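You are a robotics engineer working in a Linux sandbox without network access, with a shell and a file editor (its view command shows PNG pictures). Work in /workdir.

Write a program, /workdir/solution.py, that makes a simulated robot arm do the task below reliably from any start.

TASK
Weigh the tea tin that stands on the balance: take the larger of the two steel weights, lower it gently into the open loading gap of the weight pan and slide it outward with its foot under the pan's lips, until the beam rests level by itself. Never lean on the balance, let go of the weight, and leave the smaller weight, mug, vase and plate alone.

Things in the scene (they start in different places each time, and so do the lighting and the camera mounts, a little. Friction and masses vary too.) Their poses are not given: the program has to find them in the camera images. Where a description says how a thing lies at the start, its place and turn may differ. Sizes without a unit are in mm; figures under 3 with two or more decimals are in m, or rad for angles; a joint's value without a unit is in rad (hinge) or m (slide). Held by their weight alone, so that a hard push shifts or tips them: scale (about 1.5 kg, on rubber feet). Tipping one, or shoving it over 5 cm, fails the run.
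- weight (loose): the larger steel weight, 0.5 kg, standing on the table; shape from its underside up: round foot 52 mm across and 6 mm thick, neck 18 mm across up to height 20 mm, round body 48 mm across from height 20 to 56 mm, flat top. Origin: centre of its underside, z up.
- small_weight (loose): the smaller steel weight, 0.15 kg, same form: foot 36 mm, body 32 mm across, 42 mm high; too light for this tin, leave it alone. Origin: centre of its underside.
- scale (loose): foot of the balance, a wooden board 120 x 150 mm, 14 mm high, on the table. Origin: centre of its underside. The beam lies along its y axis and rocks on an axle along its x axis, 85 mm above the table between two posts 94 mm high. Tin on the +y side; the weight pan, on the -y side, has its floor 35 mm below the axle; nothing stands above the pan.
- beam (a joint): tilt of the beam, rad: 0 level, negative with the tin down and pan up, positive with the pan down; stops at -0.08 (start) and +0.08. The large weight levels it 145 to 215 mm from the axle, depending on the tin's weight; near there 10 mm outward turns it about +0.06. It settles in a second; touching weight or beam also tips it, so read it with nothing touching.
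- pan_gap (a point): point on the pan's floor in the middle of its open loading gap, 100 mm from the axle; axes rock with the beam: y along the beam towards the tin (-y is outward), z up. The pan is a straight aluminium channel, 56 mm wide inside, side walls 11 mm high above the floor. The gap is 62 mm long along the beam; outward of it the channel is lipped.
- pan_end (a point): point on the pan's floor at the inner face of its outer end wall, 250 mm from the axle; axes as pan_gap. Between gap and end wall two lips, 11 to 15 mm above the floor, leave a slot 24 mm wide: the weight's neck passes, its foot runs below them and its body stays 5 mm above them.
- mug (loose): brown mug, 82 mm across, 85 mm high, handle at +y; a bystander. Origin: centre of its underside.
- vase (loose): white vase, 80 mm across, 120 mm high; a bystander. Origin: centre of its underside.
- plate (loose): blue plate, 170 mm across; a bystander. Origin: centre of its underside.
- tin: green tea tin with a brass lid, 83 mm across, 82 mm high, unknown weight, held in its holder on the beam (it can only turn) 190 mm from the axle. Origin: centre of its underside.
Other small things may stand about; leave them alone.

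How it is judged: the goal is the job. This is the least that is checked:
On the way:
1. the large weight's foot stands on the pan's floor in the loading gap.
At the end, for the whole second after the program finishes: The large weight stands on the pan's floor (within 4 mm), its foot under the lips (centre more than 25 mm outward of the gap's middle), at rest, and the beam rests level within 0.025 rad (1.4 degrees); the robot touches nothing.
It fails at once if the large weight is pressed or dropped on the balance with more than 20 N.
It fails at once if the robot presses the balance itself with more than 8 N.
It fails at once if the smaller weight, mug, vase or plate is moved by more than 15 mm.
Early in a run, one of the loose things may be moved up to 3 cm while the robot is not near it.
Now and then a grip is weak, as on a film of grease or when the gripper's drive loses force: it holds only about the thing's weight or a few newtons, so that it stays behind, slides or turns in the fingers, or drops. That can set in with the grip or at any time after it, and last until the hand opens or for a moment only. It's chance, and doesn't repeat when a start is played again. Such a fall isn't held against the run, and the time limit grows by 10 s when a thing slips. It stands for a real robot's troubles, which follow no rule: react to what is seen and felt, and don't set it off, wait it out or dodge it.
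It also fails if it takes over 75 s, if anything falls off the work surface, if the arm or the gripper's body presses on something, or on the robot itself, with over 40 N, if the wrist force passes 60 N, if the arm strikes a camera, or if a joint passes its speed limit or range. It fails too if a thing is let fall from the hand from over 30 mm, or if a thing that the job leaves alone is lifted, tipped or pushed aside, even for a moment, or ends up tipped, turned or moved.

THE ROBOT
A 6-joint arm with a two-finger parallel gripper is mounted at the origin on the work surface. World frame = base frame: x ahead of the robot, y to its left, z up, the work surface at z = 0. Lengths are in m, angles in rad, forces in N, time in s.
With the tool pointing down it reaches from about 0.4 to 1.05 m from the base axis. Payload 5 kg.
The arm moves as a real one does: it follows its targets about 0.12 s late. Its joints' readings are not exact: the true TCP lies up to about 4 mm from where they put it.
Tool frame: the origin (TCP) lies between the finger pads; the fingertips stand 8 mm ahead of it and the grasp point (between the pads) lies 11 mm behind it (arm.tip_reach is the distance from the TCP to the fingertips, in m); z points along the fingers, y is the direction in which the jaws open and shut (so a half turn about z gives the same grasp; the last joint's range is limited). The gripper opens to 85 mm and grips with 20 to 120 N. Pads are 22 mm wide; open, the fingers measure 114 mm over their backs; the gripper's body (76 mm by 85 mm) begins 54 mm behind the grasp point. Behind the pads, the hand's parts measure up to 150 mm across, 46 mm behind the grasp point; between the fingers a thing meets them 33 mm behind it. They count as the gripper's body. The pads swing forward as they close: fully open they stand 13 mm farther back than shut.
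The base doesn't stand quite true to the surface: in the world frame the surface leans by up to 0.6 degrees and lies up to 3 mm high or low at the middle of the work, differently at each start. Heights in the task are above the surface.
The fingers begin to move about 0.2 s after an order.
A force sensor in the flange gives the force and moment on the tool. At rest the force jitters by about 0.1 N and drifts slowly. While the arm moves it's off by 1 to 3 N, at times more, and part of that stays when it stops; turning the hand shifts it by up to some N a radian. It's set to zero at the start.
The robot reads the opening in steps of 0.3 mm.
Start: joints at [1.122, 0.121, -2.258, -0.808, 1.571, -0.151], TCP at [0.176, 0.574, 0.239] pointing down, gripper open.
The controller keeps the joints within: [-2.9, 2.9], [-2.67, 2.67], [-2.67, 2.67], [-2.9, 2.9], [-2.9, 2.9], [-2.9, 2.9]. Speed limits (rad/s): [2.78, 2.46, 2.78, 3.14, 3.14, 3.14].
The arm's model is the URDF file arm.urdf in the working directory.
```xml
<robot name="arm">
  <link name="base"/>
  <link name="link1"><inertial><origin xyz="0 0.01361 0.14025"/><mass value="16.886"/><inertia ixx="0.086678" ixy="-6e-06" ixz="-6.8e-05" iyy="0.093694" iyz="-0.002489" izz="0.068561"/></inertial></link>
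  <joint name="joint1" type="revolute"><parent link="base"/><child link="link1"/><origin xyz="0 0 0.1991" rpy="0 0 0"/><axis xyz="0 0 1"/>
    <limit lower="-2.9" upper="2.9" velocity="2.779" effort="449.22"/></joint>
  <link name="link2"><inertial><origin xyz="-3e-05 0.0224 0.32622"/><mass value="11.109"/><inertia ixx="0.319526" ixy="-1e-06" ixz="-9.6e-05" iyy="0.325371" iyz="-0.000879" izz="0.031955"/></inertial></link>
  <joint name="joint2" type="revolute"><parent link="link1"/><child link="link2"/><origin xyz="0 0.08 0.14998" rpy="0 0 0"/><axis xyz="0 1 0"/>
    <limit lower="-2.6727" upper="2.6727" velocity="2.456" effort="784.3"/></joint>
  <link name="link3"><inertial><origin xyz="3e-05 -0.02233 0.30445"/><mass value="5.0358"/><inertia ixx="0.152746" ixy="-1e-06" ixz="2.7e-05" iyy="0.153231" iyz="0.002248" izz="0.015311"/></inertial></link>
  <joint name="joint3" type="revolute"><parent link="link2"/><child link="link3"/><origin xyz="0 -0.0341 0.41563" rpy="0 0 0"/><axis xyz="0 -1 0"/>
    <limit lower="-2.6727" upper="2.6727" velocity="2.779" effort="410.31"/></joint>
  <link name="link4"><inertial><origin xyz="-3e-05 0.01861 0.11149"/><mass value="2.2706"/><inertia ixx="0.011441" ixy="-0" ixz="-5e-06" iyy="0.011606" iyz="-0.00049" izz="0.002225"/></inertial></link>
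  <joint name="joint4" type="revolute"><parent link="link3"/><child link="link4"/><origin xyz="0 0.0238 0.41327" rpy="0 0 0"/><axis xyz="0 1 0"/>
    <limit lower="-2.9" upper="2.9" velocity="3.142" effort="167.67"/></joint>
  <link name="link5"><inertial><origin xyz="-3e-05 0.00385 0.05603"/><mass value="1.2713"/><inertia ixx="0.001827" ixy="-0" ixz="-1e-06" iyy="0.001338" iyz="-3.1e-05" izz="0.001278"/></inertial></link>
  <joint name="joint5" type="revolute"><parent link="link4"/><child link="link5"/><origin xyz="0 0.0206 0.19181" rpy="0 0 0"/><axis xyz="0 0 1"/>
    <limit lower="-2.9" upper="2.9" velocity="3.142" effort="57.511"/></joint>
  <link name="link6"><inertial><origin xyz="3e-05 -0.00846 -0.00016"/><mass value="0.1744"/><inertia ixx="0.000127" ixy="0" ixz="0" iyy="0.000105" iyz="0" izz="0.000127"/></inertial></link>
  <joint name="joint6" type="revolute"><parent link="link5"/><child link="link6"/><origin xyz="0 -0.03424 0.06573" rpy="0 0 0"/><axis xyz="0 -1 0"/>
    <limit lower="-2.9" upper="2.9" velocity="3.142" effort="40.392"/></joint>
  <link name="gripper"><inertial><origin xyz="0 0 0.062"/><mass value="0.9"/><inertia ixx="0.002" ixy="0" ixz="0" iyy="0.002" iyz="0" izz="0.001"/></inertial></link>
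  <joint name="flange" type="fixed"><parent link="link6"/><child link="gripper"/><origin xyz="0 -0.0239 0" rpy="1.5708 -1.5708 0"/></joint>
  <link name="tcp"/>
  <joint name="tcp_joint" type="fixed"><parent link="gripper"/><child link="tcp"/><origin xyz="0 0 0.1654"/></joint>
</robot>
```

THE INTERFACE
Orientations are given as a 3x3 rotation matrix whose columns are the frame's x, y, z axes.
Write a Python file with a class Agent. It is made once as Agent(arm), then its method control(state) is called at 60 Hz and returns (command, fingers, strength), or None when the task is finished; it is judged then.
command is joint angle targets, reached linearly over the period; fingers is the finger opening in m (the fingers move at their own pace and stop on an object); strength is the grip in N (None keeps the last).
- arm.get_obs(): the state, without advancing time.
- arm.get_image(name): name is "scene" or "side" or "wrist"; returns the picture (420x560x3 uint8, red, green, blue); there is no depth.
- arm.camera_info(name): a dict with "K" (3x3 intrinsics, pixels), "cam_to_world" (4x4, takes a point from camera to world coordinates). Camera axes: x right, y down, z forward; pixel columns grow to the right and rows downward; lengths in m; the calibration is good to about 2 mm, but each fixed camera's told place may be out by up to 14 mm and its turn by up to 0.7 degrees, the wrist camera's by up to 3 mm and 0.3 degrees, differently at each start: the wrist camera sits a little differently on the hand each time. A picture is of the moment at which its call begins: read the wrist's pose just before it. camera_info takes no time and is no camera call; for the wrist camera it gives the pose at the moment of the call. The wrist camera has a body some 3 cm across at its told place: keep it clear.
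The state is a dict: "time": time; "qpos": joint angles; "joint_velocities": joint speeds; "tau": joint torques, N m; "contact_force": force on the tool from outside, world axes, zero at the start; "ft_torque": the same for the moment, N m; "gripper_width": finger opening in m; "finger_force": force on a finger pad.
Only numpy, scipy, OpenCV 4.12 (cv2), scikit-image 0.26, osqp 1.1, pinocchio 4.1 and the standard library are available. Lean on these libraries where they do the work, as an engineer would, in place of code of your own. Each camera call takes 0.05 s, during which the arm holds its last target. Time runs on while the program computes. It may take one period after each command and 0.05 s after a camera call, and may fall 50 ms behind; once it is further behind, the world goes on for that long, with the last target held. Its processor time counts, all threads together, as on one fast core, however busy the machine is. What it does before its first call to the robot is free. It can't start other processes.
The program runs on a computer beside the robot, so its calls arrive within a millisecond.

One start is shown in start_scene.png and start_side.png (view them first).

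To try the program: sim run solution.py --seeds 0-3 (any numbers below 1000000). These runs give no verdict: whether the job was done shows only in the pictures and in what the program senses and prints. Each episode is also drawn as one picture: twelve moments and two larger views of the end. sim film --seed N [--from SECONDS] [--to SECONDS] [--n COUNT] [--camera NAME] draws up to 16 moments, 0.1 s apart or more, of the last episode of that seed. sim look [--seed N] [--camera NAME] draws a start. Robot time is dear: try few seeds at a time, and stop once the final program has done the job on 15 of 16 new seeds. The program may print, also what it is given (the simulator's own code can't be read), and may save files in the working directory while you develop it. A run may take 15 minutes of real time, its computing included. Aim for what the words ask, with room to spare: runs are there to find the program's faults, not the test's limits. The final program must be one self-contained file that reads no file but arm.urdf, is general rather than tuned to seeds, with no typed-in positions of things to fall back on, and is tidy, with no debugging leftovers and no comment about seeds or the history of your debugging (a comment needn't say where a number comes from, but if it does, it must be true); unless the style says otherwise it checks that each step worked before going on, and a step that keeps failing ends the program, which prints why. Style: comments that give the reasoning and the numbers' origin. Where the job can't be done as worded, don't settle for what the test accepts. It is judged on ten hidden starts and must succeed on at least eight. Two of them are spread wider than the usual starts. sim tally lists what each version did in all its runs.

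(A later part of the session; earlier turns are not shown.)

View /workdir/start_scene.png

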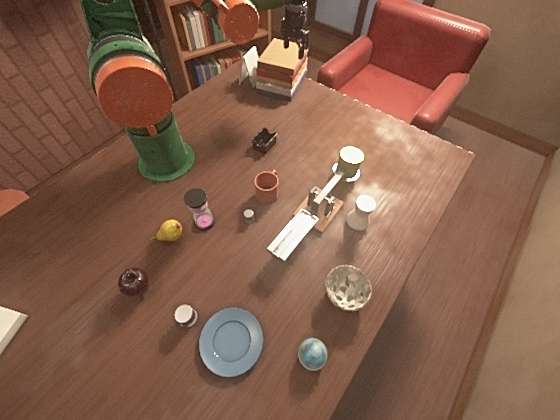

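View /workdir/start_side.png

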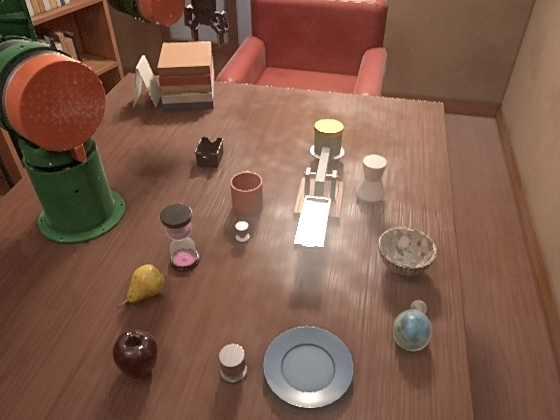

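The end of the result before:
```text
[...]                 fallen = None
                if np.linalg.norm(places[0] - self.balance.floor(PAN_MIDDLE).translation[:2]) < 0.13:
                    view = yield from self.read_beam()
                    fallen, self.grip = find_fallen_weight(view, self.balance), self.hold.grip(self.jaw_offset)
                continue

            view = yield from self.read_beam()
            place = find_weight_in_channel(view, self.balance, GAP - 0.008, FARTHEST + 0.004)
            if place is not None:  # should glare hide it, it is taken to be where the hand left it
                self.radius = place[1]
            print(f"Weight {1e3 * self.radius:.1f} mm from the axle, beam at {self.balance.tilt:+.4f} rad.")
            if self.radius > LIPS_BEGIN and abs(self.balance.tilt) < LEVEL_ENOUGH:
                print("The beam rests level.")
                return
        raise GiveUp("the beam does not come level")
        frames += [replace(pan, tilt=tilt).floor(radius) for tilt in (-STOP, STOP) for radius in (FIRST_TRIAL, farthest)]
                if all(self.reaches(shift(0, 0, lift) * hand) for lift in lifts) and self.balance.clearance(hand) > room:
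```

```bash
cd /workdir; wc -l solution.py; sed -n 1,420p solution.py
```

```bash
cd /workdir; sed -n 420,760p solution.py
```

```bash
cd /workdir; sed -n '760,$p' solution.py; cat dev/ed.py dev/tail.py dev/fault.py
```

```text
1039 solution.py
"""Weigh the tea tin: load the large weight into the pan and slide it until the beam rests level.

The fixed cameras only say where to look. The loading gap leaves the foot 2 mm on each side, less
than the errors of the arm (4 mm) and of the wrist camera's mount (3 mm), so pan and weight are both
measured with the wrist camera from close by, where those errors cancel. The pan's floor is found by
touch. The beam is read with the hand lifted clear, and the weight is moved on until it reads level.

Within 0.47 m of the base the elbow cannot fold far enough for the tool to point straight down at these
heights. There the hand leans about its jaw axis, which leaves the weight upright between the pads. A
weight that stands under the pan's raised end is first drawn out with the hand leaning further still.

Units are m, rad, N and s. A "radius" on the pan is a distance outward from the axle.
"""
from collections import deque
from copy import copy
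from dataclasses import dataclass, replace

import cv2
import numpy as np
import pinocchio as pin
from scipy import ndimage
from scipy.interpolate import PchipInterpolator
from scipy.optimize import least_squares
from skimage.feature import peak_local_max

cv2.setNumThreads(1)  # all threads' time is charged, so more of them gain nothing

X, Y, Z = np.eye(3)

# From the task description.
RATE = 60
WEIGHT_HEIGHT, BODY_RADIUS, FOOT_RADIUS = 0.056, 0.024, 0.026
AXLE_HEIGHT, FLOOR_DROP = 0.085, 0.035
WALL_TOP, LIP_TOP = 0.011, 0.015       # above the pan's floor
GAP, LIPS_BEGIN, END_WALL = 0.100, 0.131, 0.250
STOP = 0.08
NEAREST_LEVEL = 0.145                  # the lightest tin is balanced here
TILT_PER_METRE = 6.0
OPEN = 0.085
SPEED_LIMITS = np.array([2.78, 2.46, 2.78, 3.14, 3.14, 3.14])
JOINT_LIMITS = np.array([2.9, 2.67, 2.67, 2.9, 2.9, 2.9]) - 0.02  # less room for overshoot
ELBOW, LAST = 2, 5
WRIST_TO_TCP = 0.189

# Measured in wrist pictures: the pan's walls are 4 mm thick, its floor lies on a bar 24 mm wide that
# reaches about 10 mm down, and a chamfer takes 1 mm off the weight's top.
PAN_HALF_WIDTH, PAN_INNER, PAN_OUTER = 0.032, 0.065, 0.254
PAN_MIDDLE = (PAN_INNER + PAN_OUTER) / 2
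WALL, BAR_HALF_WIDTH, BAR_DEPTH = 0.004, 0.012, 0.010
TOP_RADIUS = 0.023

# The beam can be read within 13 mm of the level point (stop / tilt per metre). Trials begin 12 mm beyond
# the nearest level point and step out by twice that, so the pan never comes down on its lower stop,
# where it could not give way to the hand.
FIRST_TRIAL, BLIND_STEP = NEAREST_LEVEL + 0.012, 0.024
FARTHEST = END_WALL - FOOT_RADIUS - 0.003
RELEASE_TILT = -0.02    # near level, so the beam swings little; at 0 the bar could meet the small weight's top
LEVEL_ENOUGH = 0.010    # of the 0.025 allowed; the rest covers reading error and the table's lean

# The pads' middle above the weight's underside. They then cover 26 mm of the body, the fingertips stay 15 mm
# above the lips, and the weight can rise the 16 mm to the beam's stop without meeting the palm.
GRIP_HEIGHT = 0.048
PAD_BEHIND_TCP = 0.014  # 11 mm when shut and 13 mm more when fully open, swinging on an arc
LEANS = (0.0, 0.15, 0.3, 0.45, 0.6)  # at 0.6 the hand's body comes down to the height of the weight's top
NARROW = 0.068          # on the table: 10 mm of room each side of the weight, and less need of it beyond
SHUT = 0.035            # well under the body's 48 mm, so an empty hand shows in the opening
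SOFT, FIRM = 20.0, 50.0
# The foot goes in with its outer edge 1 mm below its inner one. It then meets the floor 126 mm from the axle
# rather than 74 mm, and the heaviest tin (1.05 N m) pushes back with 8 N rather than 14 N.
TOE_DOWN = 0.02

# TCP heights.
SEARCH_Z = 0.27         # the wrist camera sees 15 cm all round a point below the hand
TRAVEL_Z = 0.20         # a held weight clears the tallest things about (some 15 cm); the whole pan is in view
CARRY_Z = 0.165         # over the pan, with the weight 5 cm above the lips

MAX_SETBACKS, MAX_ROUNDS = 5, 12


class Setback(Exception):
    """A step did not work; the job looks again and goes on from what it finds."""


class Blocked(Setback):
    """The hand pushes against something."""


class GiveUp(Exception):
    """The job cannot go on."""


# ---------------------------------------------------------------- geometry

def shift(*xyz):
    return pin.SE3(np.eye(3), np.array(xyz, float))


def turn(axis, angle):
    return pin.SE3(pin.exp3(axis * angle), np.zeros(3))


def apply(frame, points):
    return points @ frame.rotation.T + frame.translation


def hand_down(xy, z, yaw):
    """Tool pointing down, with its x axis (the camera's side) at the given yaw."""
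    return shift(*xy[:2], z) * turn(Z, yaw) * turn(X, np.pi)


@dataclass(frozen=True)
class Hold:
    """A way to hold the weight.

    With no twist the camera is on the -y side (outward on the pan) and the jaws close along x, so they
    centre the weight across the channel, where there is least room. The hand leans away from the camera's side.
    """
    twist: float
    lean: float
    height: float = GRIP_HEIGHT
    short: float = 0.0  # how far the pads' middle stops short of the weight's axis

    def grip(self, jaw_offset=0.0):
        """The tool in the weight's frame."""
        return (shift(0, 0, self.height) * turn(Z, self.twist - np.pi / 2) * turn(Y, -self.lean) * turn(X, np.pi)
                * shift(0, -jaw_offset, PAD_BEHIND_TCP - self.short))


# Plainest first. Twisting turns the lean away from the base, but also lets an error in the weight's measured
# distance count across the channel, unless enough lean brings the camera above the weight.
HOLDS = sorted((Hold(twist, lean) for twist in -np.radians([0, 20, 35, 50, 65]) for lean in LEANS
                if lean >= 0.35 * abs(twist)), key=lambda hold: hold.lean + 0.3 * abs(hold.twist))
# For reaching in under the pan's outer end: low on the body and with the fingertips. At a lean of 1.05 the
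# hand's body is still 28 mm above the table.
LOW_HOLDS = [Hold(np.pi, lean, 0.030, 0.008) for lean in (0.75, 0.9, 1.05)]


def box_points(*ranges):
    """Points at most 5 mm apart throughout a box."""
    axes = [np.linspace(low, high, int((high - low) / 0.005) + 2) for low, high in ranges]
    return np.stack(np.meshgrid(*axes), -1).reshape(-1, 3)


def hand_points():
    """The hand opened to NARROW, in the tool's frame. The links' 40 mm thickness is an estimate."""
    def back(near, far):
        return -PAD_BEHIND_TCP - far, -PAD_BEHIND_TCP - near

    finger = box_points((-0.013, 0.013), (NARROW / 2, NARROW / 2 + 0.015), back(-0.019, 0.033))
    return np.vstack([finger, finger * [1, -1, 1],
                      box_points((-0.020, 0.020), (-0.060, 0.060), back(0.033, 0.046)),
                      box_points((-0.020, 0.020), (-0.075, 0.075), back(0.046, 0.054)),
                      box_points((-0.038, 0.038), (-0.043, 0.043), back(0.054, 0.100))])


HAND_POINTS = hand_points()


@dataclass(frozen=True)
class Balance:
    """The axle's place, the foot's yaw and its lean along the beam, and the beam's tilt."""
    x: float
    y: float
    z: float
    yaw: float
    lean: float = 0.0
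    tilt: float = -STOP

    @staticmethod
    def from_pan(xy, yaw):
        return Balance(xy[0] - PAN_MIDDLE * np.sin(yaw), xy[1] + PAN_MIDDLE * np.cos(yaw), AXLE_HEIGHT, yaw)

    def floor(self, radius=0.0, height=0.0):
        """A frame on the pan's centre line, at a height above its floor; it rocks with the beam."""
        return (shift(self.x, self.y, self.z) * turn(Z, self.yaw) * turn(X, self.lean + self.tilt)
                * shift(0, -radius, height - FLOOR_DROP))

    def clearance(self, hand):
        """Least distance from the hand to the pan, its bar, the posts and the tin."""
        w, along = PAN_HALF_WIDTH, (-PAN_OUTER, -PAN_INNER)
        boxes = np.array([[(-w, w), along, (-WALL, LIP_TOP)],
                          [(-BAR_HALF_WIDTH, BAR_HALF_WIDTH), along, (-BAR_DEPTH, 0)],
                          [(-0.055, 0.055), (-0.015, 0.015), (-0.050, 0.045)],
                          [(-0.050, 0.050), (0.140, 0.240), (-0.050, 0.100)]])[:, None]
        points = apply(self.floor().inverse() * hand, HAND_POINTS)
        return np.linalg.norm(points - np.clip(points, boxes[..., 0], boxes[..., 1]), axis=-1).min()

    def way_clear(self, weight, room):
        """The level shift that takes a weight on the table at least `room` from the pan's outline."""
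        level = replace(self, lean=0, tilt=0).floor()
        x, y, _ = level.actInv(weight.translation)
        out = np.array([np.sign(x) * max(abs(x) - PAN_HALF_WIDTH, 0), min(y + PAN_OUTER, 0), 0])
        distance = np.linalg.norm(out)
        if distance > 0:
            return shift(*level.rotation @ out * max(room / distance - 1, 0))
        return shift(*level.rotation @ Y * -(y + PAN_OUTER + room))


def pan_outline(spacing):
    """Points and outward normals on the outer edge of the pan's top.

    Edges inside the pan are left out, as they vanish in glare. The short ends are sampled twice as densely.
    """
    w = PAN_HALF_WIDTH
    lines = [((-0.028, -PAN_INNER, WALL_TOP), (0.028, -PAN_INNER, WALL_TOP), Y)]
    for s in (-1, 1):
        lines += [((s * w, -LIPS_BEGIN - 0.006, LIP_TOP), (s * w, 0.005 - PAN_OUTER, LIP_TOP), s * X),
                  ((s * w, -PAN_INNER - 0.005, WALL_TOP), (s * w, 0.010 - LIPS_BEGIN, WALL_TOP), s * X),
                  ((s * 0.014, -PAN_OUTER, LIP_TOP), (s * 0.029, -PAN_OUTER, LIP_TOP), -Y)]
    points, normals = [], []
    for a, b, normal in lines:
        count = max(2, round(np.linalg.norm(np.subtract(a, b)) / (spacing if normal[0] else spacing / 2)))
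        points += list(np.linspace(a, b, count))
        normals += [normal] * count
    return np.array(points), np.array(normals)


def rim_outline(count, radius=TOP_RADIUS, height=WEIGHT_HEIGHT):
    """Points and outward normals on a rim of the weight (by default its top's), in the weight's frame."""
    angles = np.arange(count) * 2 * np.pi / count
    normals = np.c_[np.cos(angles), np.sin(angles), np.zeros(count)]
    return radius * normals + height * Z, normals


def pan_hull(pan):
    w = PAN_HALF_WIDTH + 0.001
    return apply(pan.floor(), box_points((-w, w), (-PAN_OUTER - 0.001, -PAN_INNER), (-BAR_DEPTH, LIP_TOP)))


def weight_hull(weight):
    ring = TOP_COARSE[1] * (FOOT_RADIUS + 0.002)
    return apply(weight, np.vstack([ring, ring + WEIGHT_HEIGHT * Z]))


def finger_hulls(hand, opening):
    """A box round each finger, 3 mm too large for the camera's mounting error."""
    box = np.array([(x, y, z) for x in (-0.014, 0.014) for y in (opening / 2 - 0.003, 0.1) for z in (-0.06, 0.008)])
    return [apply(hand, box * [1, side, 1]) for side in (-1, 1)]


PAN_FINE, PAN_COARSE = pan_outline(0.004), pan_outline(0.022)
TOP_FINE, TOP_COARSE = rim_outline(72), rim_outline(16)


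@dataclass(frozen=True)
class Grid:
    """Cells of a plan view: columns run along world x, rows along world y."""
    corner: np.ndarray
    cell: float
    size: tuple

    @staticmethod
    def around(xy, half, cell):
        n = round(half / cell)
        return Grid(np.asarray(xy[:2]) - cell * n, cell, (2 * n + 1, 2 * n + 1))

    def xy(self, row, col):
        return self.corner + self.cell * np.stack([col, row], -1)


WORK_AREA = Grid(np.array([0.10, -0.70]), 0.004, (250, 340))  # what the arm reaches ahead of it


# ---------------------------------------------------------------- seeing

class View:
    """One picture, with the camera's and the hand's pose at that moment."""

    def __init__(self, image, info, hand, opening):
        self.hand, self.fingers = hand, finger_hulls(hand, opening)
        self.K = np.asarray(info["K"])
        self.camera = pin.SE3(np.asarray(info["cam_to_world"], float))
        self.rgb = cv2.GaussianBlur(image.astype(np.float32), (0, 0), 0.7)
        red, green, blue = cv2.split(self.rgb)
        # The lesser of green and blue is about 0.6 of red on the wood and equal to it on metal, in bright light
        # or dim. Dark things are cut.
        lesser = np.minimum(green, blue)
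        self.metal = np.clip(((lesser + 10) / (red + 10) - 0.6) / 0.35, 0, 1) * np.clip((lesser - 50) / 60, 0, 1)
        self.usable = np.ones(image.shape[:2], np.uint8)

    def project(self, points):
        rays = apply(self.camera.inverse(), points) @ self.K.T
        return rays[:, :2] / rays[:, 2:]

    def without(self, *hulls):
        """The same view, ignoring the pixels covered by these convex bodies."""
        view = copy(self)
        view.usable = self.usable.copy()
        for hull in hulls:
            cv2.fillConvexPoly(view.usable, cv2.convexHull(np.rint(self.project(hull)).astype(np.int32)), 0)
        return view

    def plan(self, layer, grid, z):
        """A layer of the picture as seen from above, true for things at height z; NaN where unseen."""
        cells = np.array([[grid.cell, 0, grid.corner[0]], [0, grid.cell, grid.corner[1]], [0, 0, z], [0, 0, 1]])
        homography = self.K @ self.camera.inverse().homogeneous[:3] @ cells
        return cv2.warpPerspective(np.where(self.usable, layer, np.nan).astype(np.float32), homography, grid.size,
                                   flags=cv2.INTER_LINEAR | cv2.WARP_INVERSE_MAP, borderValue=np.nan)

    def edges(self, points, normals, reach, either_way):
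        """The steepest fall in blue (or, if either_way, change of colour) within `reach` pixels of each point.

        Returns the steps' pixels, the search directions, and which points are in view and show a step.
        """
        pixels = self.project(points)
        along = self.project(points + 1e-3 * np.cross(normals, Z)) - pixels
        across = along[:, ::-1] * [1, -1] / np.linalg.norm(along, axis=1, keepdims=True)
        across *= np.sign(np.sum((self.project(points + 1e-3 * normals) - pixels) * across, 1, keepdims=True))
        steps = np.arange(-reach - 1, reach + 1.1, 0.25)
        samples = (pixels[:, None] + steps[:, None] * across[:, None]).astype(np.float32)
        profile = cv2.remap(self.rgb, samples, None, cv2.INTER_CUBIC)
        seen = cv2.remap(self.usable, samples, None, cv2.INTER_NEAREST).all(1)
        drop = profile[:, :-8] - profile[:, 8:]  # over 2 pixels
        drop = np.abs(drop).max(2) if either_way else drop[..., 2]
        found = pixels + steps[4:-4][drop.argmax(1)][:, None] * across
        return found, across, seen, seen & (drop.max(1) > 8)  # 8 grey levels stand clear of the noise


def outline_score(plan, cell, points, normals, margin):
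    """For each cell, the share of an outline centred there with metal inside and none outside (1 at best)."""
    inner, outer = (np.rint((points + s * margin * normals)[:, :2] / cell).astype(int) for s in (-1, 1))
    pad = max(np.abs(inner).max(), np.abs(outer).max())
    rows, cols = plan.shape
    padded = np.pad(plan, pad, constant_values=np.nan)
    score = np.zeros_like(plan)
    enough = 0.4  # contrast is capped, so that a few glaring edges cannot outvote a whole outline
    for (a, b), (c, d) in zip(inner + pad, outer + pad):
        contrast = padded[b:b + rows, a:a + cols] - padded[d:d + rows, c:c + cols]
        score += np.clip(cv2.patchNaNs(contrast, 0), -enough, enough)
    return score / (enough * len(points))


def pan_scores(view, grid, yaws):
    """Scores by yaw and by the place of the pan's middle."""
    z = Balance(0, 0, AXLE_HEIGHT, 0).floor(PAN_MIDDLE, LIP_TOP).translation[2]
    plan = view.plan(view.metal, grid, z)
    points, normals = PAN_COARSE[0] + PAN_MIDDLE * Y, PAN_COARSE[1]
    return np.array([outline_score(plan, grid.cell, apply(turn(Z, yaw), points), apply(turn(Z, yaw), normals), 0.008)
                     for yaw in yaws])


def weight_scores(view, grid, base=0.0):
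    """Scores by the place of a large weight standing at height `base`; the small one's top is too narrow."""
    return outline_score(view.plan(view.metal, grid, base + WEIGHT_HEIGHT), grid.cell, *TOP_COARSE, 0.005)


def agreed_places(scores, count):
    """The best places within reach in the fixed cameras' (yaw, row, column) scores, each with its yaw's index.

    Each camera may be out by some 16 mm at the table, so its scores are spread that far before they are
    summed; a little of the unspread score keeps the peaks sharp.
    """
    width = 2 * round(0.016 / WORK_AREA.cell) + 1
    total = sum(ndimage.maximum_filter(s, (3, width, width)) + 0.1 * s for s in scores)
    distance = np.linalg.norm(WORK_AREA.xy(*np.indices(total.shape[1:])), axis=-1)
    best = total.max(0) * (distance > 0.33) * (distance < 1.0)
    return [(WORK_AREA.xy(row, col), total[:, row, col].argmax())
            for row, col in peak_local_max(best, width, num_peaks=count)]


def weight_places(views):
    return [xy for xy, _ in agreed_places([weight_scores(view, WORK_AREA)[None] for view in views], 5)]


def fit_outline(view, outline, frame_of, start, spread, reaches, tolerance, either_way=False):
    """Fit the values that place an outline to the picture's edges, searching less far in each round.

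    A weak pull towards `start`, scaled by `spread`, holds the values that the picture leaves open.
    Returns the values, the points that end within `tolerance` pixels of an edge, and the points in view.
    """
    points, normals = outline
    values = start = np.array(start, float)
    for reach in reaches:
        frame = frame_of(values)
        found, across, seen, good = view.edges(apply(frame, points), normals @ frame.rotation.T, reach, either_way)

        def misses(v):
            return np.sum((found - view.project(apply(frame_of(v), points))) * across, 1)

        values = least_squares(lambda v: np.r_[misses(v)[good], 0.3 * (v - start) / spread], values,
                               loss="cauchy", f_scale=reach / 5, x_scale=spread, max_nfev=12).x
    return values, good & (np.abs(misses(values)) < tolerance), seen


def fit_pan(view, guess, free, overhead=True):
    """The balance with the named values fitted, or None unless every side in view lies on an edge.

    The inner end is excused, since a weight in the gap hides it. From overhead the outer end must therefore
    be in view, to fix the place along the beam.
    """
    spreads = dict(x=0.01, y=0.01, z=0.005, yaw=0.05, lean=0.01, tilt=0.1)

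    def balance(values):
        return replace(guess, **dict(zip(free, values)))

    values, hit, seen = fit_outline(view.without(*view.fingers), PAN_FINE, lambda v: balance(v).floor(),
                                    [getattr(guess, name) for name in free],
                                    np.array([spreads[name] for name in free]), (10, 5, 2, 2), 1.2)
    sides = [seen & (PAN_FINE[1] @ side > 0.5) for side in (-Y, -X, X)]
    if hit.sum() < 20 or any(side.sum() >= 6 and hit[side].mean() < 0.4 for side in sides):
        return None
    return None if overhead and sides[0].sum() < 6 else balance(values)


def find_pan(view, guess, free):
    """Like fit_pan, for a balance that may stand some centimetres and degrees from the guess."""
    yaws = guess.yaw + np.radians(np.arange(-24, 25, 2))
    grid = Grid.around(guess.floor(PAN_MIDDLE).translation, 0.20, 0.003)
    scores = pan_scores(view, grid, yaws)
    index, row, col = np.unravel_index(scores.argmax(), scores.shape)
    rough = Balance.from_pan(grid.xy(row, col), yaws[index])
    return fit_pan(view, replace(guess, x=rough.x, y=rough.y, yaw=rough.yaw), free)


def fit_weight(view, guess, across, along, up=None, outline=TOP_FINE, least=40):
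    """The weight's frame from the rim of its top, or None. The ranges are offsets along the guess's axes;
    without one for `up`, the height is taken as known. At `least` so many outline points must match.

    The top mirrors its surroundings and may be brighter or darker than what lies behind it, and the foot
    shows arcs much like the rim. So every offset is tried, for the one with an edge all the way round.
```

```text
    shows arcs much like the rim. So every offset is tried, for the one with an edge all the way round.
    The distance comes from the top's apparent size and is good to about 2 percent.
    """
    mm = 1e-3 * view.K[0, 0] / view.camera.actInv(guess.act(WEIGHT_HEIGHT * Z))[2]  # pixels in a millimetre
    axes = [np.arange(low, high + 1e-6, step)
            for (low, high), step in ((across, 0.001), (along, 0.001), (up or (0, 0), 0.008 / mm))]
    offsets = np.stack(np.meshgrid(*axes), -1).reshape(-1, 3)
    points, normals = outline[0][::2], outline[1][::2]
    outward = view.project(apply(guess, points + 1e-3 * normals)) - view.project(apply(guess, points))
    outward /= np.linalg.norm(outward, axis=1, keepdims=True)
    smooth = cv2.GaussianBlur(view.rgb, (0, 0), 0.3 * mm)
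    slopes = [cv2.Sobel(smooth, -1, *order, scale=mm / 8) * view.usable[..., None]  # grey levels a millimetre
              for order in ((1, 0), (0, 1))]
    score = np.zeros(len(offsets))
    for point, (right, down) in zip(points, outward):
        pixels = view.project(apply(guess, offsets + point)).astype(np.float32).reshape(len(axes[1]), -1, 2)
        by_x, by_y = (cv2.remap(slope, pixels, None, cv2.INTER_LINEAR).reshape(-1, 3) for slope in slopes)
        score += np.tanh(np.abs(right * by_x + down * by_y).max(1) / 20)  # saturates, so that all parts count alike

    def placed(values):
        return guess * shift(*values[:2], values[2] if up else 0)

    # The rim is drawn as a polygon with a chamfer, which strays up to a millimetre from the circle.
    values, hit, seen = fit_outline(view, outline, placed, offsets[score.argmax()], np.full(3, 0.01),
                                    (2 * mm, 1.5 * mm), max(1.0, 0.9 * mm), either_way=True)
    # Chance edges on the empty pan match up to 55 percent of the rim, the real rim 65 percent or more.
    return placed(values) if hit.sum() > max(least, 0.62 * seen.sum()) else None


def find_weight(view, xy, half, base):
    """The large weight standing within `half` of xy and about `base` high, or None.

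    The fit takes any disc for the large top, so a disc of another size or height comes out far from `base`.
    Other round things can pass that test; they lack a whole rim or the bare steel's grey.
    """
    grid = Grid.around(xy, half + 0.03, 0.002)
    inside = np.vstack([rim_outline(12, radius)[0] for radius in (0.006, 0.012, 0.018)])
    for row, col in peak_local_max(weight_scores(view, grid, base), 10, threshold_abs=0.55, num_peaks=3):
        weight = fit_weight(view, shift(*grid.xy(row, col), base), (-0.006, 0.006), (-0.006, 0.006), (-0.008, 0.008),
                            least=54)
        if weight is None or abs(weight.translation[2] - base) > 0.022:
            continue
        pixels = view.project(apply(weight, inside)).astype(np.float32)[None]
        colours = cv2.remap(view.rgb, pixels, None, cv2.INTER_LINEAR)[0]
        if np.percentile(1 - colours.min(1) / (colours.max(1) + 1), 75) < 0.19:  # the steel's saturation is 0.1
            return weight
    return None


def find_weight_under_pan(view, pan):
    """The weight standing under the pan's outer end, the only part high enough for it, or None.

    The pan hides most of the top, so the near halves of the foot's rim and the body's lower rim are added.
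    """
    guess = replace(pan, tilt=0).floor(PAN_OUTER, FLOOR_DROP - AXLE_HEIGHT)
    eye = guess.actInv(view.camera.translation)
    rims = [rim_outline(72, FOOT_RADIUS - 0.0005, 0.004), rim_outline(72, BODY_RADIUS - 0.0005, 0.0205)]
    near = TOP_FINE[1] @ eye > 0
    outline = [np.vstack([TOP_FINE[part]] + [rim[part][near] for rim in rims]) for part in (0, 1)]
    weight = fit_weight(view.without(pan_hull(pan), *view.fingers), guess, (-0.055, 0.055), (-0.025, 0.035),
                        outline=outline)
    return weight and shift(*weight.translation)


def find_weight_in_channel(view, pan, inner, outer):
    """The offset across and the radius of the weight on the pan's floor between two radii, or None."""
    half = (outer - inner) / 2
    weight = fit_weight(view.without(*view.fingers), pan.floor(inner + half), (-0.003, 0.003), (-half, half), (0, 0))
    if weight is None:
        return None
    # Cutting the ray to the top at the known height is surer than the distance from its size.
    eye, top = (pan.floor().actInv(point) for point in (view.camera.translation, weight.act(WEIGHT_HEIGHT * Z)))
    across, along, _ = eye + (top - eye) * (WEIGHT_HEIGHT - eye[2]) / (top[2] - eye[2])
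    return across, -along


def find_fallen_weight(view, pan):
    """The weight's frame if it stands anywhere in or on the pan, or None."""
    half = (PAN_OUTER - PAN_INNER) / 2
    return fit_weight(view.without(*view.fingers), pan.floor(PAN_MIDDLE), (-0.02, 0.02), (-half, half),
                      (0, LIP_TOP + 0.002))


def clutter_cost(view, weight):
    """A function of the hand's yaw and lean: the share of the area under the hand that is not bare table."""
    chroma = np.log((view.rgb[..., 1:] + 10) / (view.rgb[..., :1] + 10))
    unlike = np.linalg.norm(chroma - np.median(chroma[::4, ::4], (0, 1)), axis=2)  # the median is the table
    grid = Grid.around(weight.translation, 0.13, 0.005)
    rest = view.without(weight_hull(weight), *view.fingers)
    clutter = np.nan_to_num(rest.plan(np.clip(unlike / 0.12 - 1, 0, 1), grid, WEIGHT_HEIGHT))
    offsets = grid.xy(*np.indices(clutter.shape)) - weight.translation[:2]

    def cost(yaw, lean):
        ahead, along = np.moveaxis(offsets @ turn(Z, yaw).rotation[:2, :2], -1, 0)
        # The fingers' backs reach 49 mm along the jaws and 11 mm aside; the cost fades some 35 mm beyond them.
        fingers = np.clip((0.085 - np.abs(along)) / 0.030, 0, 1) * np.clip((0.045 - np.abs(ahead)) / 0.030, 0, 1)
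        # Only tall things meet the knuckles (75 mm along the jaws), or the hand's body where leaning brings
        # it down behind the weight, so these count less.
        knuckles = np.clip((0.115 - np.abs(along)) / 0.030, 0, 1) * (np.abs(ahead) < 0.030)
        body = (np.abs(along) < 0.055) * (ahead < 0) * np.clip((0.040 + 0.12 * lean + ahead) / 0.040, 0, 1)
        under = np.max([fingers, 0.3 * knuckles, 0.5 * min(1, lean / 0.45) * body], axis=0)
        return np.sum(under * clutter) / fingers.sum()
    return cost


# ---------------------------------------------------------------- acting

class Agent:
    """The job is a generator that yields once in every control period."""

    def __init__(self, arm):
        self.model = pin.buildModelFromUrdf("arm.urdf")
        self.data = self.model.createData()
        self.tcp = self.model.getFrameId("tcp")
        self.arm = arm
        self.state = arm.get_obs()
        self.target = np.array(self.state["qpos"])
        self.fingers, self.strength = OPEN, SOFT
        self.forces = deque(maxlen=12)
        self.camera_mount = self.pose(self.target).actInv(pin.SE3(np.asarray(arm.camera_info("wrist")["cam_to_world"])))
        self.balance = None         # as seen from overhead
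        self.hold = HOLDS[0]        # how the weight is held on the pan
        self.jaw_offset = 0.0       # where the camera sees the jaws' middle, along the tool's y
        self.grip = None            # the tool in the held weight's frame
        self.radius = None          # where the weight stands in the channel, once its foot has felt the floor
        self.steps = self.job()

    def control(self, state):
        self.state = state
        self.forces.append(np.array(state["contact_force"]))
        try:
            next(self.steps)
        except StopIteration:
            return None
        except GiveUp as reason:
            print(f"Giving up: {reason}.")
            return None
        return self.target, self.fingers, self.strength

    # -- sensing

    def pose(self, q):
        pin.framesForwardKinematics(self.model, self.data, np.asarray(q))
        return self.data.oMf[self.tcp].copy()

    def hand(self):
        return self.pose(self.arm.get_obs()["qpos"])

    def look(self, camera="wrist"):
        info, hand = self.arm.camera_info(camera), self.hand()
        return View(self.arm.get_image(camera), info, hand, self.state["gripper_width"])

    def force(self, samples):
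        return np.mean(list(self.forces)[-samples:], axis=0)

    def holding(self):
        return abs(self.state["gripper_width"] - 2 * BODY_RADIUS) < 0.005

    def check_held(self):
        if not self.holding():
            raise Setback("the weight is not between the fingers")

    def guard(self, limit):
        """A watch that objects to a change of force from now on, and to losing a weight that is held now.

        Only changes mean anything: the sensor's zero wanders by a few newtons with every large move.
        """
        zero, held = self.force(12), self.holding()

        def watch():
            if held:
                self.check_held()
            change = self.force(3) - zero
            if np.linalg.norm(change) > limit:
                raise Blocked(f"unexpected force {np.round(change, 1)} N")
        return watch

    # -- moving

    def joints_for(self, goal, q):
        """Newton's method from q; None if it fails. Rather than overfold the elbow, the hand leans outward."""
        tangent = np.cross(Z, goal.translation)
        for _ in range(60):
            pose = self.pose(q)
            error = np.r_[goal.translation - pose.translation, pin.log3(goal.rotation @ pose.rotation.T)]
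            jacobian = pin.computeFrameJacobian(self.model, self.data, q, self.tcp, pin.LOCAL_WORLD_ALIGNED)
            step = np.linalg.solve(jacobian, error)
            room = -JOINT_LIMITS[ELBOW] - q[ELBOW]
            if step[ELBOW] < room:
                # The elbow goes to its limit, and a free turn about the tangent takes its place among the unknowns.
                error -= room * jacobian[:, ELBOW]
                jacobian[:, ELBOW] = np.r_[0, 0, 0, tangent]
                step = np.linalg.solve(jacobian, error)
                step[ELBOW] = room
            size = np.abs(step).max()
            if size < 1e-6:
                return q
            q = q + step * min(1, 0.4 / size)
        return None

    def reaches(self, goal):
        """Whether the pose can be had exactly, with room on every joint for small corrections.

        Leaning towards the base is ruled out: it brings the wrist down among the things on the table.
        """
        wrist = goal.act(-WRIST_TO_TCP * Z)[:2]
        if goal.rotation[:2, 2] @ wrist > 0.10 * np.linalg.norm(wrist):  # the beam's own tilt may bring 0.08
            return False
        q = self.joints_for(goal, self.target)
        return q is not None and np.all(np.abs(q) < JOINT_LIMITS - [0.1, 0.1, 0.015, 0.1, 0.1, 0.1])

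    def wait(self, seconds):
        for _ in range(round(seconds * RATE)):
            yield

    def follow(self, path, seconds, watch=None):
        """Run along path(0..1) with minimum jerk. The watch may end it by returning True or by raising."""
        knots, joints = np.linspace(0, 1, 25), [self.target]
        for knot in knots[1:]:
            q = self.joints_for(path(knot), joints[-1])
            if q is None or np.any(np.abs(q) > JOINT_LIMITS + 1e-4):
                raise GiveUp("a pose is out of the arm's reach")
            joints.append(q)
        curve = PchipInterpolator(knots, joints)

        def targets(count):
            u = np.arange(count + 1) / count
            return curve(u ** 3 * (10 - 15 * u + 6 * u * u))

        # Take longer where a joint would pass 60 percent of its speed limit.
        seconds = max(seconds, np.max(100 * np.abs(np.diff(targets(100), axis=0)) / (0.6 * SPEED_LIMITS)))
        try:
            for self.target in targets(round(seconds * RATE))[1:]:
                yield
                if watch and watch():
                    return
        except Blocked:
            # The target leads the arm by 0.12 s; take that lead back, or the arm would go on pushing.
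            for self.target in np.linspace(self.target, self.state["qpos"], 7)[1:]:
                yield
            raise

    def move(self, goal, accel, speed=0.5, watch=None, sink_late=False):
        """Move evenly in bearing, distance from the base and height; sink_late keeps the height for most of the way.

        Short moves are thus straight and long ones swing round the base, out of the elbow's tight zone.
        The arm strays from its path in step with the acceleration, so fine moves ask for little.
        """
        start = self.pose(self.target)
        first, last = (np.array([np.arctan2(y, x), np.hypot(x, y), z])
                       for x, y, z in (start.translation, goal.translation))
        spin = pin.log3(goal.rotation @ start.rotation.T)
        # The last joint makes up the difference between the swing and the spin; go the way round that it can follow.
        if abs(self.target[LAST] + last[0] - first[0] - spin[2]) > np.pi:
            spin *= 1 - 2 * np.pi / np.linalg.norm(spin)

        def path(u):
            bearing, distance, z = first + (last - first) * [u, u, u ** 3 if sink_late else u]
            return pin.SE3(pin.exp3(u * spin) @ start.rotation, turn(Z, bearing).act(distance * X + z * Z))

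        length = np.linalg.norm(goal.translation - start.translation)
        seconds = max(0.3, 1.875 * length / speed, np.sqrt(5.77 * length / accel))  # the peaks of minimum jerk
        yield from self.follow(path, seconds, watch)

    def rise(self, z, accel, watch=None):
        pose = self.pose(self.target)
        if pose.translation[2] < z - 0.001:
            yield from self.move(shift(0, 0, z - pose.translation[2]) * pose, accel, watch=watch)

    def look_from(self, pose, accel):
        """Go to a viewpoint and take a picture once the arm has caught up."""
        yield from self.move(pose, accel)
        yield from self.wait(0.3)
        return self.look()

    def close_fingers(self):
        """Close slowly and softly: the pads swing forward as they shut, and would press the weight down."""
        self.fingers, self.strength = 0.058, SOFT
        yield from self.wait(0.15)
        for self.fingers in np.linspace(0.058, 0.044, round(0.5 * RATE)):
            yield
        self.fingers = SHUT
        yield from self.wait(0.3)
        self.check_held()

    def let_go(self, opening):
        self.fingers = opening
        yield from self.wait(0.5)
        for _ in range(2 * RATE):
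            if self.state["gripper_width"] > opening - 0.008:
                return
            yield
        raise GiveUp("the hand does not open")

    # -- planning

    def overhead(self, pan, z, grip=None):
        """The hand at height z, turned as for gripping on the pan, with the pan in the middle of the picture.

        Keeping the hand's turn keeps the camera's mounting error the same as at the pan, where it then cancels.
        """
        aim = replace(pan, tilt=0, lean=0).floor(0.170, LIP_TOP)  # nearer the outer end, which must be in view
        rotation = aim.rotation @ (grip or self.hold.grip()).rotation
        axis, eye = rotation @ self.camera_mount.rotation[:, 2], rotation @ self.camera_mount.translation
        distance = (aim.translation[2] - z - eye[2]) / axis[2]
        return pin.SE3(rotation, aim.translation - distance * axis - eye)

    def holds_for(self, pan, farthest):
        """The holds, plainest first, in which the hand reaches from above the gap out to a radius."""
        frames = [replace(pan, tilt=-STOP).floor(GAP, 2 * LIP_TOP)]
        frames += [replace(pan, tilt=tilt).floor(radius) for tilt in (-STOP, STOP) for radius in (FIRST_TRIAL, farthest)]
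        return (hold for hold in HOLDS if all(self.reaches(frame * hold.grip()) for frame in frames))

    def plan_pick(self, weight, clutter):
        """Choose the hand's yaw and lean for the pick; the lean stays until the weight is in the pan.

        Returns the weight's frame, turned to suit the yaw, and the hold; None if it cannot be picked from above.
        """
        by_lean = {}
        for hold in self.holds_for(self.balance, FIRST_TRIAL):
            by_lean.setdefault(hold.lean, hold)
        # A quarter turn each way gives every direction of the jaws, and a leaning hand never sweeps past the base.
        return self.best_grip(weight, clutter, by_lean.values(), np.arange(-90, 91, 10), (0, 0.04, 0.08))

    def best_grip(self, weight, clutter, holds, degrees, lifts):
        """The clearest hold and turn of the weight's frame that the arm reaches without touching the balance."""
        def cost(option):
            hold, spin = option
            yaw = self.balance.yaw + spin + hold.twist - np.pi / 2
            return clutter(yaw, hold.lean) + 0.01 * abs(spin) + 0.08 * hold.lean  # clear room counts most

        options = sorted(((hold, spin) for hold in holds for spin in np.radians(degrees)), key=cost)
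        for room in (0.010, 0.004):  # the camera's mount may put the hand 3 mm from where it is meant
            for hold, spin in options:
                turned = weight * turn(Z, self.balance.yaw + spin)
                hand = turned * hold.grip()
                if all(self.reaches(shift(0, 0, lift) * hand) for lift in lifts) and self.balance.clearance(hand) > room:
                    return turned, hold
        return None

    def next_radius(self):
```

```text
    def next_radius(self):
        if self.radius < LIPS_BEGIN:
            return FIRST_TRIAL
        tilt = self.balance.tilt
        step = -np.sign(tilt) * BLIND_STEP if abs(tilt) > STOP - 0.006 else -tilt / TILT_PER_METRE
        return float(np.clip(self.radius + step, LIPS_BEGIN + 0.005, FARTHEST))

    # -- the steps of the job

    def find_balance(self, views):
        """Measure the empty balance. Its beam lies on the upper stop, which makes this the datum for the tilt."""
        yaws = np.radians(np.arange(-84, 85, 4))  # the outline is the same both ways round; the tin is towards +y
        for xy, index in agreed_places([pan_scores(view, WORK_AREA, yaws) for view in views], 4):
            pan, self.hold = Balance.from_pan(xy, yaws[index]), HOLDS[0]
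            view = yield from self.look_from(self.overhead(pan, SEARCH_Z), 1.0)
            pan = find_pan(view, pan, ("x", "y", "z", "yaw"))
            if pan is None:
                continue
            self.hold = next(self.holds_for(pan, FARTHEST), None)
            if self.hold is None:
                raise GiveUp("the pan is out of reach")
            view = yield from self.look_from(self.overhead(pan, TRAVEL_Z), 0.6)
            self.balance = find_pan(view, pan, ("x", "y", "z", "yaw", "lean"))
            if self.balance is not None:
                return
            yield from self.rise(SEARCH_Z, 1.0)
        raise GiveUp("the balance was not found")

    def search_table(self, places):
        """Look for the weight at the places in turn, then wherever the fixed cameras now suggest.

        Returns its frame and the picture that shows it.
        """
        def candidates():
            yield places[0]
            yield self.balance.floor(PAN_OUTER + 0.04).translation[:2]  # here the pan hides it from the fixed cameras
            yield from places[1:]
            yield from weight_places([self.look("scene"), self.look("side")])

        for xy in candidates():
            pose = hand_down(xy, SEARCH_Z, self.balance.yaw + self.hold.twist - np.pi / 2)
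            view = yield from self.look_from(pose, 1.0)
            weight = find_weight(view, xy, 0.14, 0.0) or find_weight_under_pan(view, self.balance)
            if weight is not None:
                return weight, view
        raise GiveUp("the large weight was not found standing anywhere")

    def line_up(self, weight, hold):
        """Look again from 135 mm back along the fingers, where the camera faces the weight. Returns its frame."""
        self.grip = hold.grip(self.jaw_offset)
        view = yield from self.look_from(weight * self.grip * shift(0, 0, -0.135), 0.6)
        if hold in LOW_HOLDS:
            closer = find_weight_under_pan(view, self.balance)
        else:
            closer = find_weight(view, weight.translation, 0.04, weight.translation[2])
        if closer is None or np.linalg.norm((closer.translation - weight.translation)[:2]) > 0.012:
            raise Setback("the weight is not where it was seen")
        return pin.SE3(weight.rotation, closer.translation)

    def take_hold(self, weight, accel):
        self.fingers = NARROW
        yield from self.move(weight * self.grip, accel, watch=self.guard(8))
        yield from self.wait(0.1)
        yield from self.close_fingers()

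    def draw_clear(self, weight, room):
        """Skim the held weight away from the pan; there is no more than a few millimetres above it to lift into."""
        way = self.balance.way_clear(weight, room)
        if np.any(way.translation):
            yield from self.move(way * shift(0, 0, 0.001) * self.pose(self.target), 0.15, watch=self.check_held)
        return way * weight

    def pull_out(self, weight, clutter):
        """Reach in from beyond the pan's end and draw the weight into the open. Returns where it then stands."""
        # Turn the hand round while it is upright, so that it never leans towards the base.
        upright = hand_down(self.pose(self.target).translation, SEARCH_Z, self.balance.yaw + np.pi / 2)
        yield from self.move(upright, 1.0)
        plan = self.best_grip(weight, clutter, LOW_HOLDS, np.arange(-30, 51, 10), (0,))
        if plan is None:
            raise GiveUp("the weight cannot be gripped without touching the balance")
        try:
            weight = yield from self.line_up(*plan)
            yield from self.take_hold(weight, 0.15)
            weight = yield from self.draw_clear(weight, 0.045)  # room for a finger beside it
        except Setback as setback:  # the way out is the same either way: back along the fingers, not up
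            print(f"Drawing the weight out failed: {setback}.")
        yield from self.let_go(NARROW)
        yield from self.move(self.pose(self.target) * shift(0, 0, -0.10), 0.6)
        yield from self.move(upright, 1.0)
        return weight.translation[:2]

    def pick(self, weight):
        """Grip the weight, for which the hand is lined up, and lift it."""
        yield from self.take_hold(weight, 0.4)
        if weight.translation[2] < FLOOR_DROP:  # on the table, not fallen on to the pan
            yield from self.draw_clear(weight, FOOT_RADIUS + 0.007)
        # A short trial lift shows a weak grip while the weight still has nowhere to fall.
        self.look_past_load()
        before = self.grip.translation[2]
        yield from self.move(shift(0, 0, 0.010) * self.pose(self.target), 0.2, watch=self.check_held)
        self.strength = FIRM
        yield from self.wait(0.25)
        self.look_past_load()
        if self.grip.translation[2] - before > 0.004:  # twice the scatter of the weight's measured height
            raise Setback("the weight slides in the fingers")
        yield from self.rise(TRAVEL_Z, 0.5, watch=self.check_held)

    def fetch(self, places):
        """Find the weight on the table and pick it up."""
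        for _ in range(3):
            weight, view = yield from self.search_table(places)
            clutter = clutter_cost(view, weight)
            plan = self.plan_pick(weight, clutter)
            if plan is not None:
                yield from self.pick((yield from self.line_up(*plan)))
                return
            places = [(yield from self.pull_out(weight, clutter))]
        raise GiveUp("the weight cannot be picked from above")

    def look_past_load(self):
        """A picture with the held weight masked out; it also updates the grip, as the weight may have slid."""
        self.check_held()
        view = self.look()
        expected = view.hand * self.grip.inverse()
        weight = fit_weight(view, expected, (-0.008, 0.008), (-0.008, 0.008), (-0.024, 0.008))
        if weight is None:
            raise Setback("the weight cannot be made out in the hand")
        self.grip = weight.actInv(view.hand)
        self.jaw_offset = view.hand.actInv(weight).translation[1]
        return view.without(weight_hull(weight))

    def bring_to_pan(self):
        """Stop over the pan to see that it is still there; if it has been moved, look again from higher up."""
        guess = replace(self.balance, tilt=-STOP)
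        for z, locate in ((CARRY_Z, fit_pan), (SEARCH_Z, find_pan)):
            yield from self.move(self.overhead(guess, z, self.grip), 0.5, speed=0.3, watch=self.check_held,
                                 sink_late=z == CARRY_Z)
            yield from self.wait(0.25)
            pan = locate(self.look_past_load(), guess, ("x", "y", "yaw"))
            if pan is not None:
                self.balance = pan
                return
        raise Setback("the pan is not where it was")

    def seat(self, aside):
        """Lower the foot through the gap until it stands on the floor. Returns the balance as seen from close by."""
        def over_gap(pan, height):
            return pan.floor(GAP, height) * turn(X, TOE_DOWN) * self.grip

        yield from self.move(over_gap(self.balance, LIP_TOP + 0.012), 0.4, watch=self.guard(8))
        yield from self.wait(0.4)
        pan = fit_pan(self.look_past_load(), self.balance, ("x", "y", "z"), overhead=False)
        if pan is None:
            raise Setback("the pan cannot be made out below the weight")
        self.grip = shift(aside, 0, 0) * self.grip
        top, bottom = LIP_TOP + 0.004, -0.009
        yield from self.move(over_gap(pan, top), 0.1, watch=self.guard(5))

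        # The pan gives way only once the push outweighs the tin, 4 N or more; the noise here is about 1 N.
        zero, guard = self.force(12), self.guard(12)

        def touching():
            guard()
            return (self.force(3) - zero)[2] > 3

        yield from self.follow(lambda u: over_gap(pan, top + u * (bottom - top)), 2.2, touching)
        if not touching():
            raise Setback("the pan's floor was not felt")
        height = pan.floor().actInv(self.hand() * self.grip.inverse()).translation[2]
        if height > 0.6 * WALL_TOP:
            raise Setback(f"the foot met something {1e3 * height:.0f} mm above the floor")
        self.grip = shift(0, 0, height) * self.grip  # touch knows the height better than the camera
        # Just off its stop, the beam keeps the floor against the foot whatever the arm's small errors.
        pan = replace(pan, tilt=-0.05)
        yield from self.move(over_gap(pan, 0), 0.06, watch=guard)
        yield from self.wait(0.4)
        self.radius = GAP
        return pan

    def load(self):
        """Seat the held weight. It must not be let go in the air, so failures are retried from above."""
        for aside in (0, 0.0015, -0.0015):  # a foot that lands on a wall misses by little, to an unknown side
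            try:
                yield from self.bring_to_pan()
                return (yield from self.seat(aside))
            except Setback as setback:
                if not self.holding():
                    raise
                print(f"Loading again: {setback}.")
                yield from self.rise(CARRY_Z, 0.3, watch=self.check_held)
        raise GiveUp("the weight could not be lowered into the gap")

    def grip_in_pan(self):
        """Take hold of the weight in the channel. Returns the balance from close by, and the weight's offset across."""
        self.grip = self.hold.grip(self.jaw_offset)
        expected = self.balance.floor(self.radius)
        yield from self.move(expected * self.grip, 0.5, watch=self.guard(6))
        yield from self.wait(0.3)
        # Closing off centre would squeeze the foot against a wall, so line the jaws up from close by first.
        view = self.look()
        pan = fit_pan(view.without(weight_hull(expected)), self.balance, ("x", "y", "z"), overhead=False)
        if pan is None:
            raise Setback("the pan cannot be made out beside the weight")
        place = find_weight_in_channel(view, pan, self.radius - 0.006, self.radius + 0.006)
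        across, self.radius = place or (0.0, self.radius)
        across = np.clip(across, -0.002, 0.002)  # the walls allow no more
        yield from self.move(pan.floor(self.radius) * shift(across, 0, 0) * self.grip, 0.1)
        yield from self.close_fingers()
        self.strength = FIRM
        return pan, across

    def slide(self, pan, across=0.0, toe_down=0.0):
        """Slide the weight to the next trial, bringing it on to the centre line and the beam near level."""
        start, end = self.radius, self.next_radius()

        def path(u):
            floor = replace(pan, tilt=pan.tilt + u * (RELEASE_TILT - pan.tilt)).floor(start + u * (end - start))
            return floor * shift((1 - u) * across, 0, 0) * turn(X, (1 - u) * toe_down) * self.grip

        length = np.linalg.norm(path(1).translation - path(0).translation)
        # Sliding friction is 2 to 4 N, and the sensor adds 2 N; more than 8 N means a jam.
        yield from self.follow(path, max(0.8, np.sqrt(5.77 * length / 0.1)), self.guard(8))
        yield from self.wait(0.2)
        self.radius = end

    def read_beam(self):
        """With the hand clear, read the resting beam into self.balance. Returns the last picture."""
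        yield from self.move(self.overhead(self.balance, TRAVEL_Z), 0.6)
        self.fingers = OPEN
        last, guess, free = None, replace(self.balance, tilt=0), ("x", "y", "yaw", "tilt")
        for _ in range(10):
            yield from self.wait(0.25)
            view = self.look()
            pan = fit_pan(view, guess, free) or find_pan(view, guess, free)
            if pan and last and abs(pan.tilt - last.tilt) < 0.003:  # readings of a still beam scatter by 0.001
                self.balance = pan
                return view
            last = pan
        raise GiveUp("the beam cannot be read, or does not come to rest")

    def job(self):
        views = [self.look("scene"), self.look("side")]
        yield from self.find_balance(views)
        places = weight_places(views)
        fallen = None  # the weight's frame, if it has slipped on to the pan
        setbacks = 0
        for _ in range(MAX_ROUNDS):
            try:
                if self.radius is None:
                    yield from self.pick(fallen) if fallen else self.fetch(places)
                    yield from self.slide((yield from self.load()), toe_down=TOE_DOWN)
                else:
                    yield from self.slide(*(yield from self.grip_in_pan()))
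                yield from self.let_go(OPEN)
            except Setback as setback:
                print(f"Setback at {self.state['time']:.1f} s: {setback}.")
                setbacks += 1
                if setbacks > MAX_SETBACKS:
                    raise GiveUp("too many setbacks") from None
                places = [self.hand().translation[:2]]
                yield from self.let_go(NARROW if self.radius is None else OPEN)
                yield from self.rise(TRAVEL_Z, 0.6)

            if self.radius is None:
                # Only touch tells the floor from the lips, so a weight that fell on the pan is loaded afresh.
                fallen = None
                if np.linalg.norm(places[0] - self.balance.floor(PAN_MIDDLE).translation[:2]) < 0.13:
                    view = yield from self.read_beam()
                    fallen, self.grip = find_fallen_weight(view, self.balance), self.hold.grip(self.jaw_offset)
                continue

            view = yield from self.read_beam()
            place = find_weight_in_channel(view, self.balance, GAP - 0.008, FARTHEST + 0.004)
            if place is not None:  # should glare hide it, it is taken to be where the hand left it
                self.radius = place[1]
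            print(f"Weight {1e3 * self.radius:.1f} mm from the axle, beam at {self.balance.tilt:+.4f} rad.")
            if self.radius > LIPS_BEGIN and abs(self.balance.tilt) < LEVEL_ENOUGH:
                print("The beam rests level.")
                return
        raise GiveUp("the beam does not come level")
s=open('solution.py').read()
def rep(a,b):
    global s
    assert s.count(a)==1,(s.count(a),a); s=s.replace(a,b)
def between(a,b,new):
    global s
    i=s.index(a); j=s.index(b,i) if b else len(s); s=s[:i]+new+s[j:]
def save(): open('solution.py','w').write(s)

import pickle as _p, hashlib as _h, traceback as _t
np.set_printoptions(precision=4,suppress=True,linewidth=170)
_A=Agent
class _Arm:
    def __init__(s,a,rec): s.a=a; s.rec=rec
    def __getattr__(s,n): return getattr(s.a,n)
    def get_image(s,c):
        ci=s.a.camera_info(c); o=s.a.get_obs(); im=s.a.get_image(c)
        s.rec.append(dict(cam=c,K=ci['K'],T=ci['cam_to_world'],im=im,q=o['qpos'],t=o['time'],w=o['gripper_width'])); return im
class Agent(_A):
    def __init__(s,arm):
        s.rec=[]; s.log=[]; super().__init__(_Arm(arm,s.rec))
    def control(s,st):
        s.log.append(dict(st,cmd=s.target.copy(),fing=s.fingers))
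        try: r=super().control(st)
        except Exception: print(_t.format_exc()[-900:]); r=None
        if r is None or st['time']>74.5 and not hasattr(s,'dumped'):
            s.dumped=1
            n='data/run_%s.pkl'%_h.md5(s.rec[0]['T'].tobytes()).hexdigest()[:5]; print(n)
            _p.dump((s.rec,s.log),open(n,'wb'))
        return r
_fo=fit_outline; _last=[0,0]
def fit_outline(*a,**k):
    v,h,s=_fo(*a,**k); _last[:]=[int(h.sum()),int(s.sum())]; return v,h,s
def _wrap(name,fmt):
    f=getattr(_A,name)
    def g(s,*a,**k):
        r=yield from f(s,*a,**k); print('   %.1f %s'%(s.state['time'],name),fmt(s,r),_last); return r
    setattr(_A,name,g)
_b=lambda b:np.array([b.x,b.y,b.z,b.yaw,b.lean,b.tilt])
_wrap('find_balance',lambda s,r:(_b(s.balance),round(float(np.degrees(s.hold.twist))),s.hold.lean))
_wrap('search_table',lambda s,r:(r[0].translation,s.balance.floor().actInv(r[0].translation)))
_wrap('line_up',lambda s,r:(r.translation,round(float(pin.log3(r.rotation)[2]-s.balance.yaw),2),round(float(np.arccos(-s.grip.rotation[2,2])),2),round(float(s.balance.clearance(r*s.grip)),4)))
_wrap('pull_out',lambda s,r:r)
_wrap('bring_to_pan',lambda s,r:(_b(s.balance),s.grip.translation))
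_wrap('seat',lambda s,r:(_b(r),s.grip.translation))
_wrap('read_beam',lambda s,r:_b(s.balance))
_wrap('grip_in_pan',lambda s,r:(_b(r[0]),round(float(r[1]),4),round(float(s.radius),4)))
_B=Agent
def _arm(name,delay,dur):
    f=getattr(_A,name)
    def g(s,*a,**k):
        if not hasattr(s,'t0'): s.t0=s.state['time']+delay; s.dur=dur
        return (yield from f(s,*a,**k))
    setattr(_A,name,g)
class Agent(_B):
    def control(s,st):
        r=super().control(st)
        if r and hasattr(s,'t0') and 0<st['time']-s.t0<s.dur: return r[0],0.0495,r[2]
        return r
```

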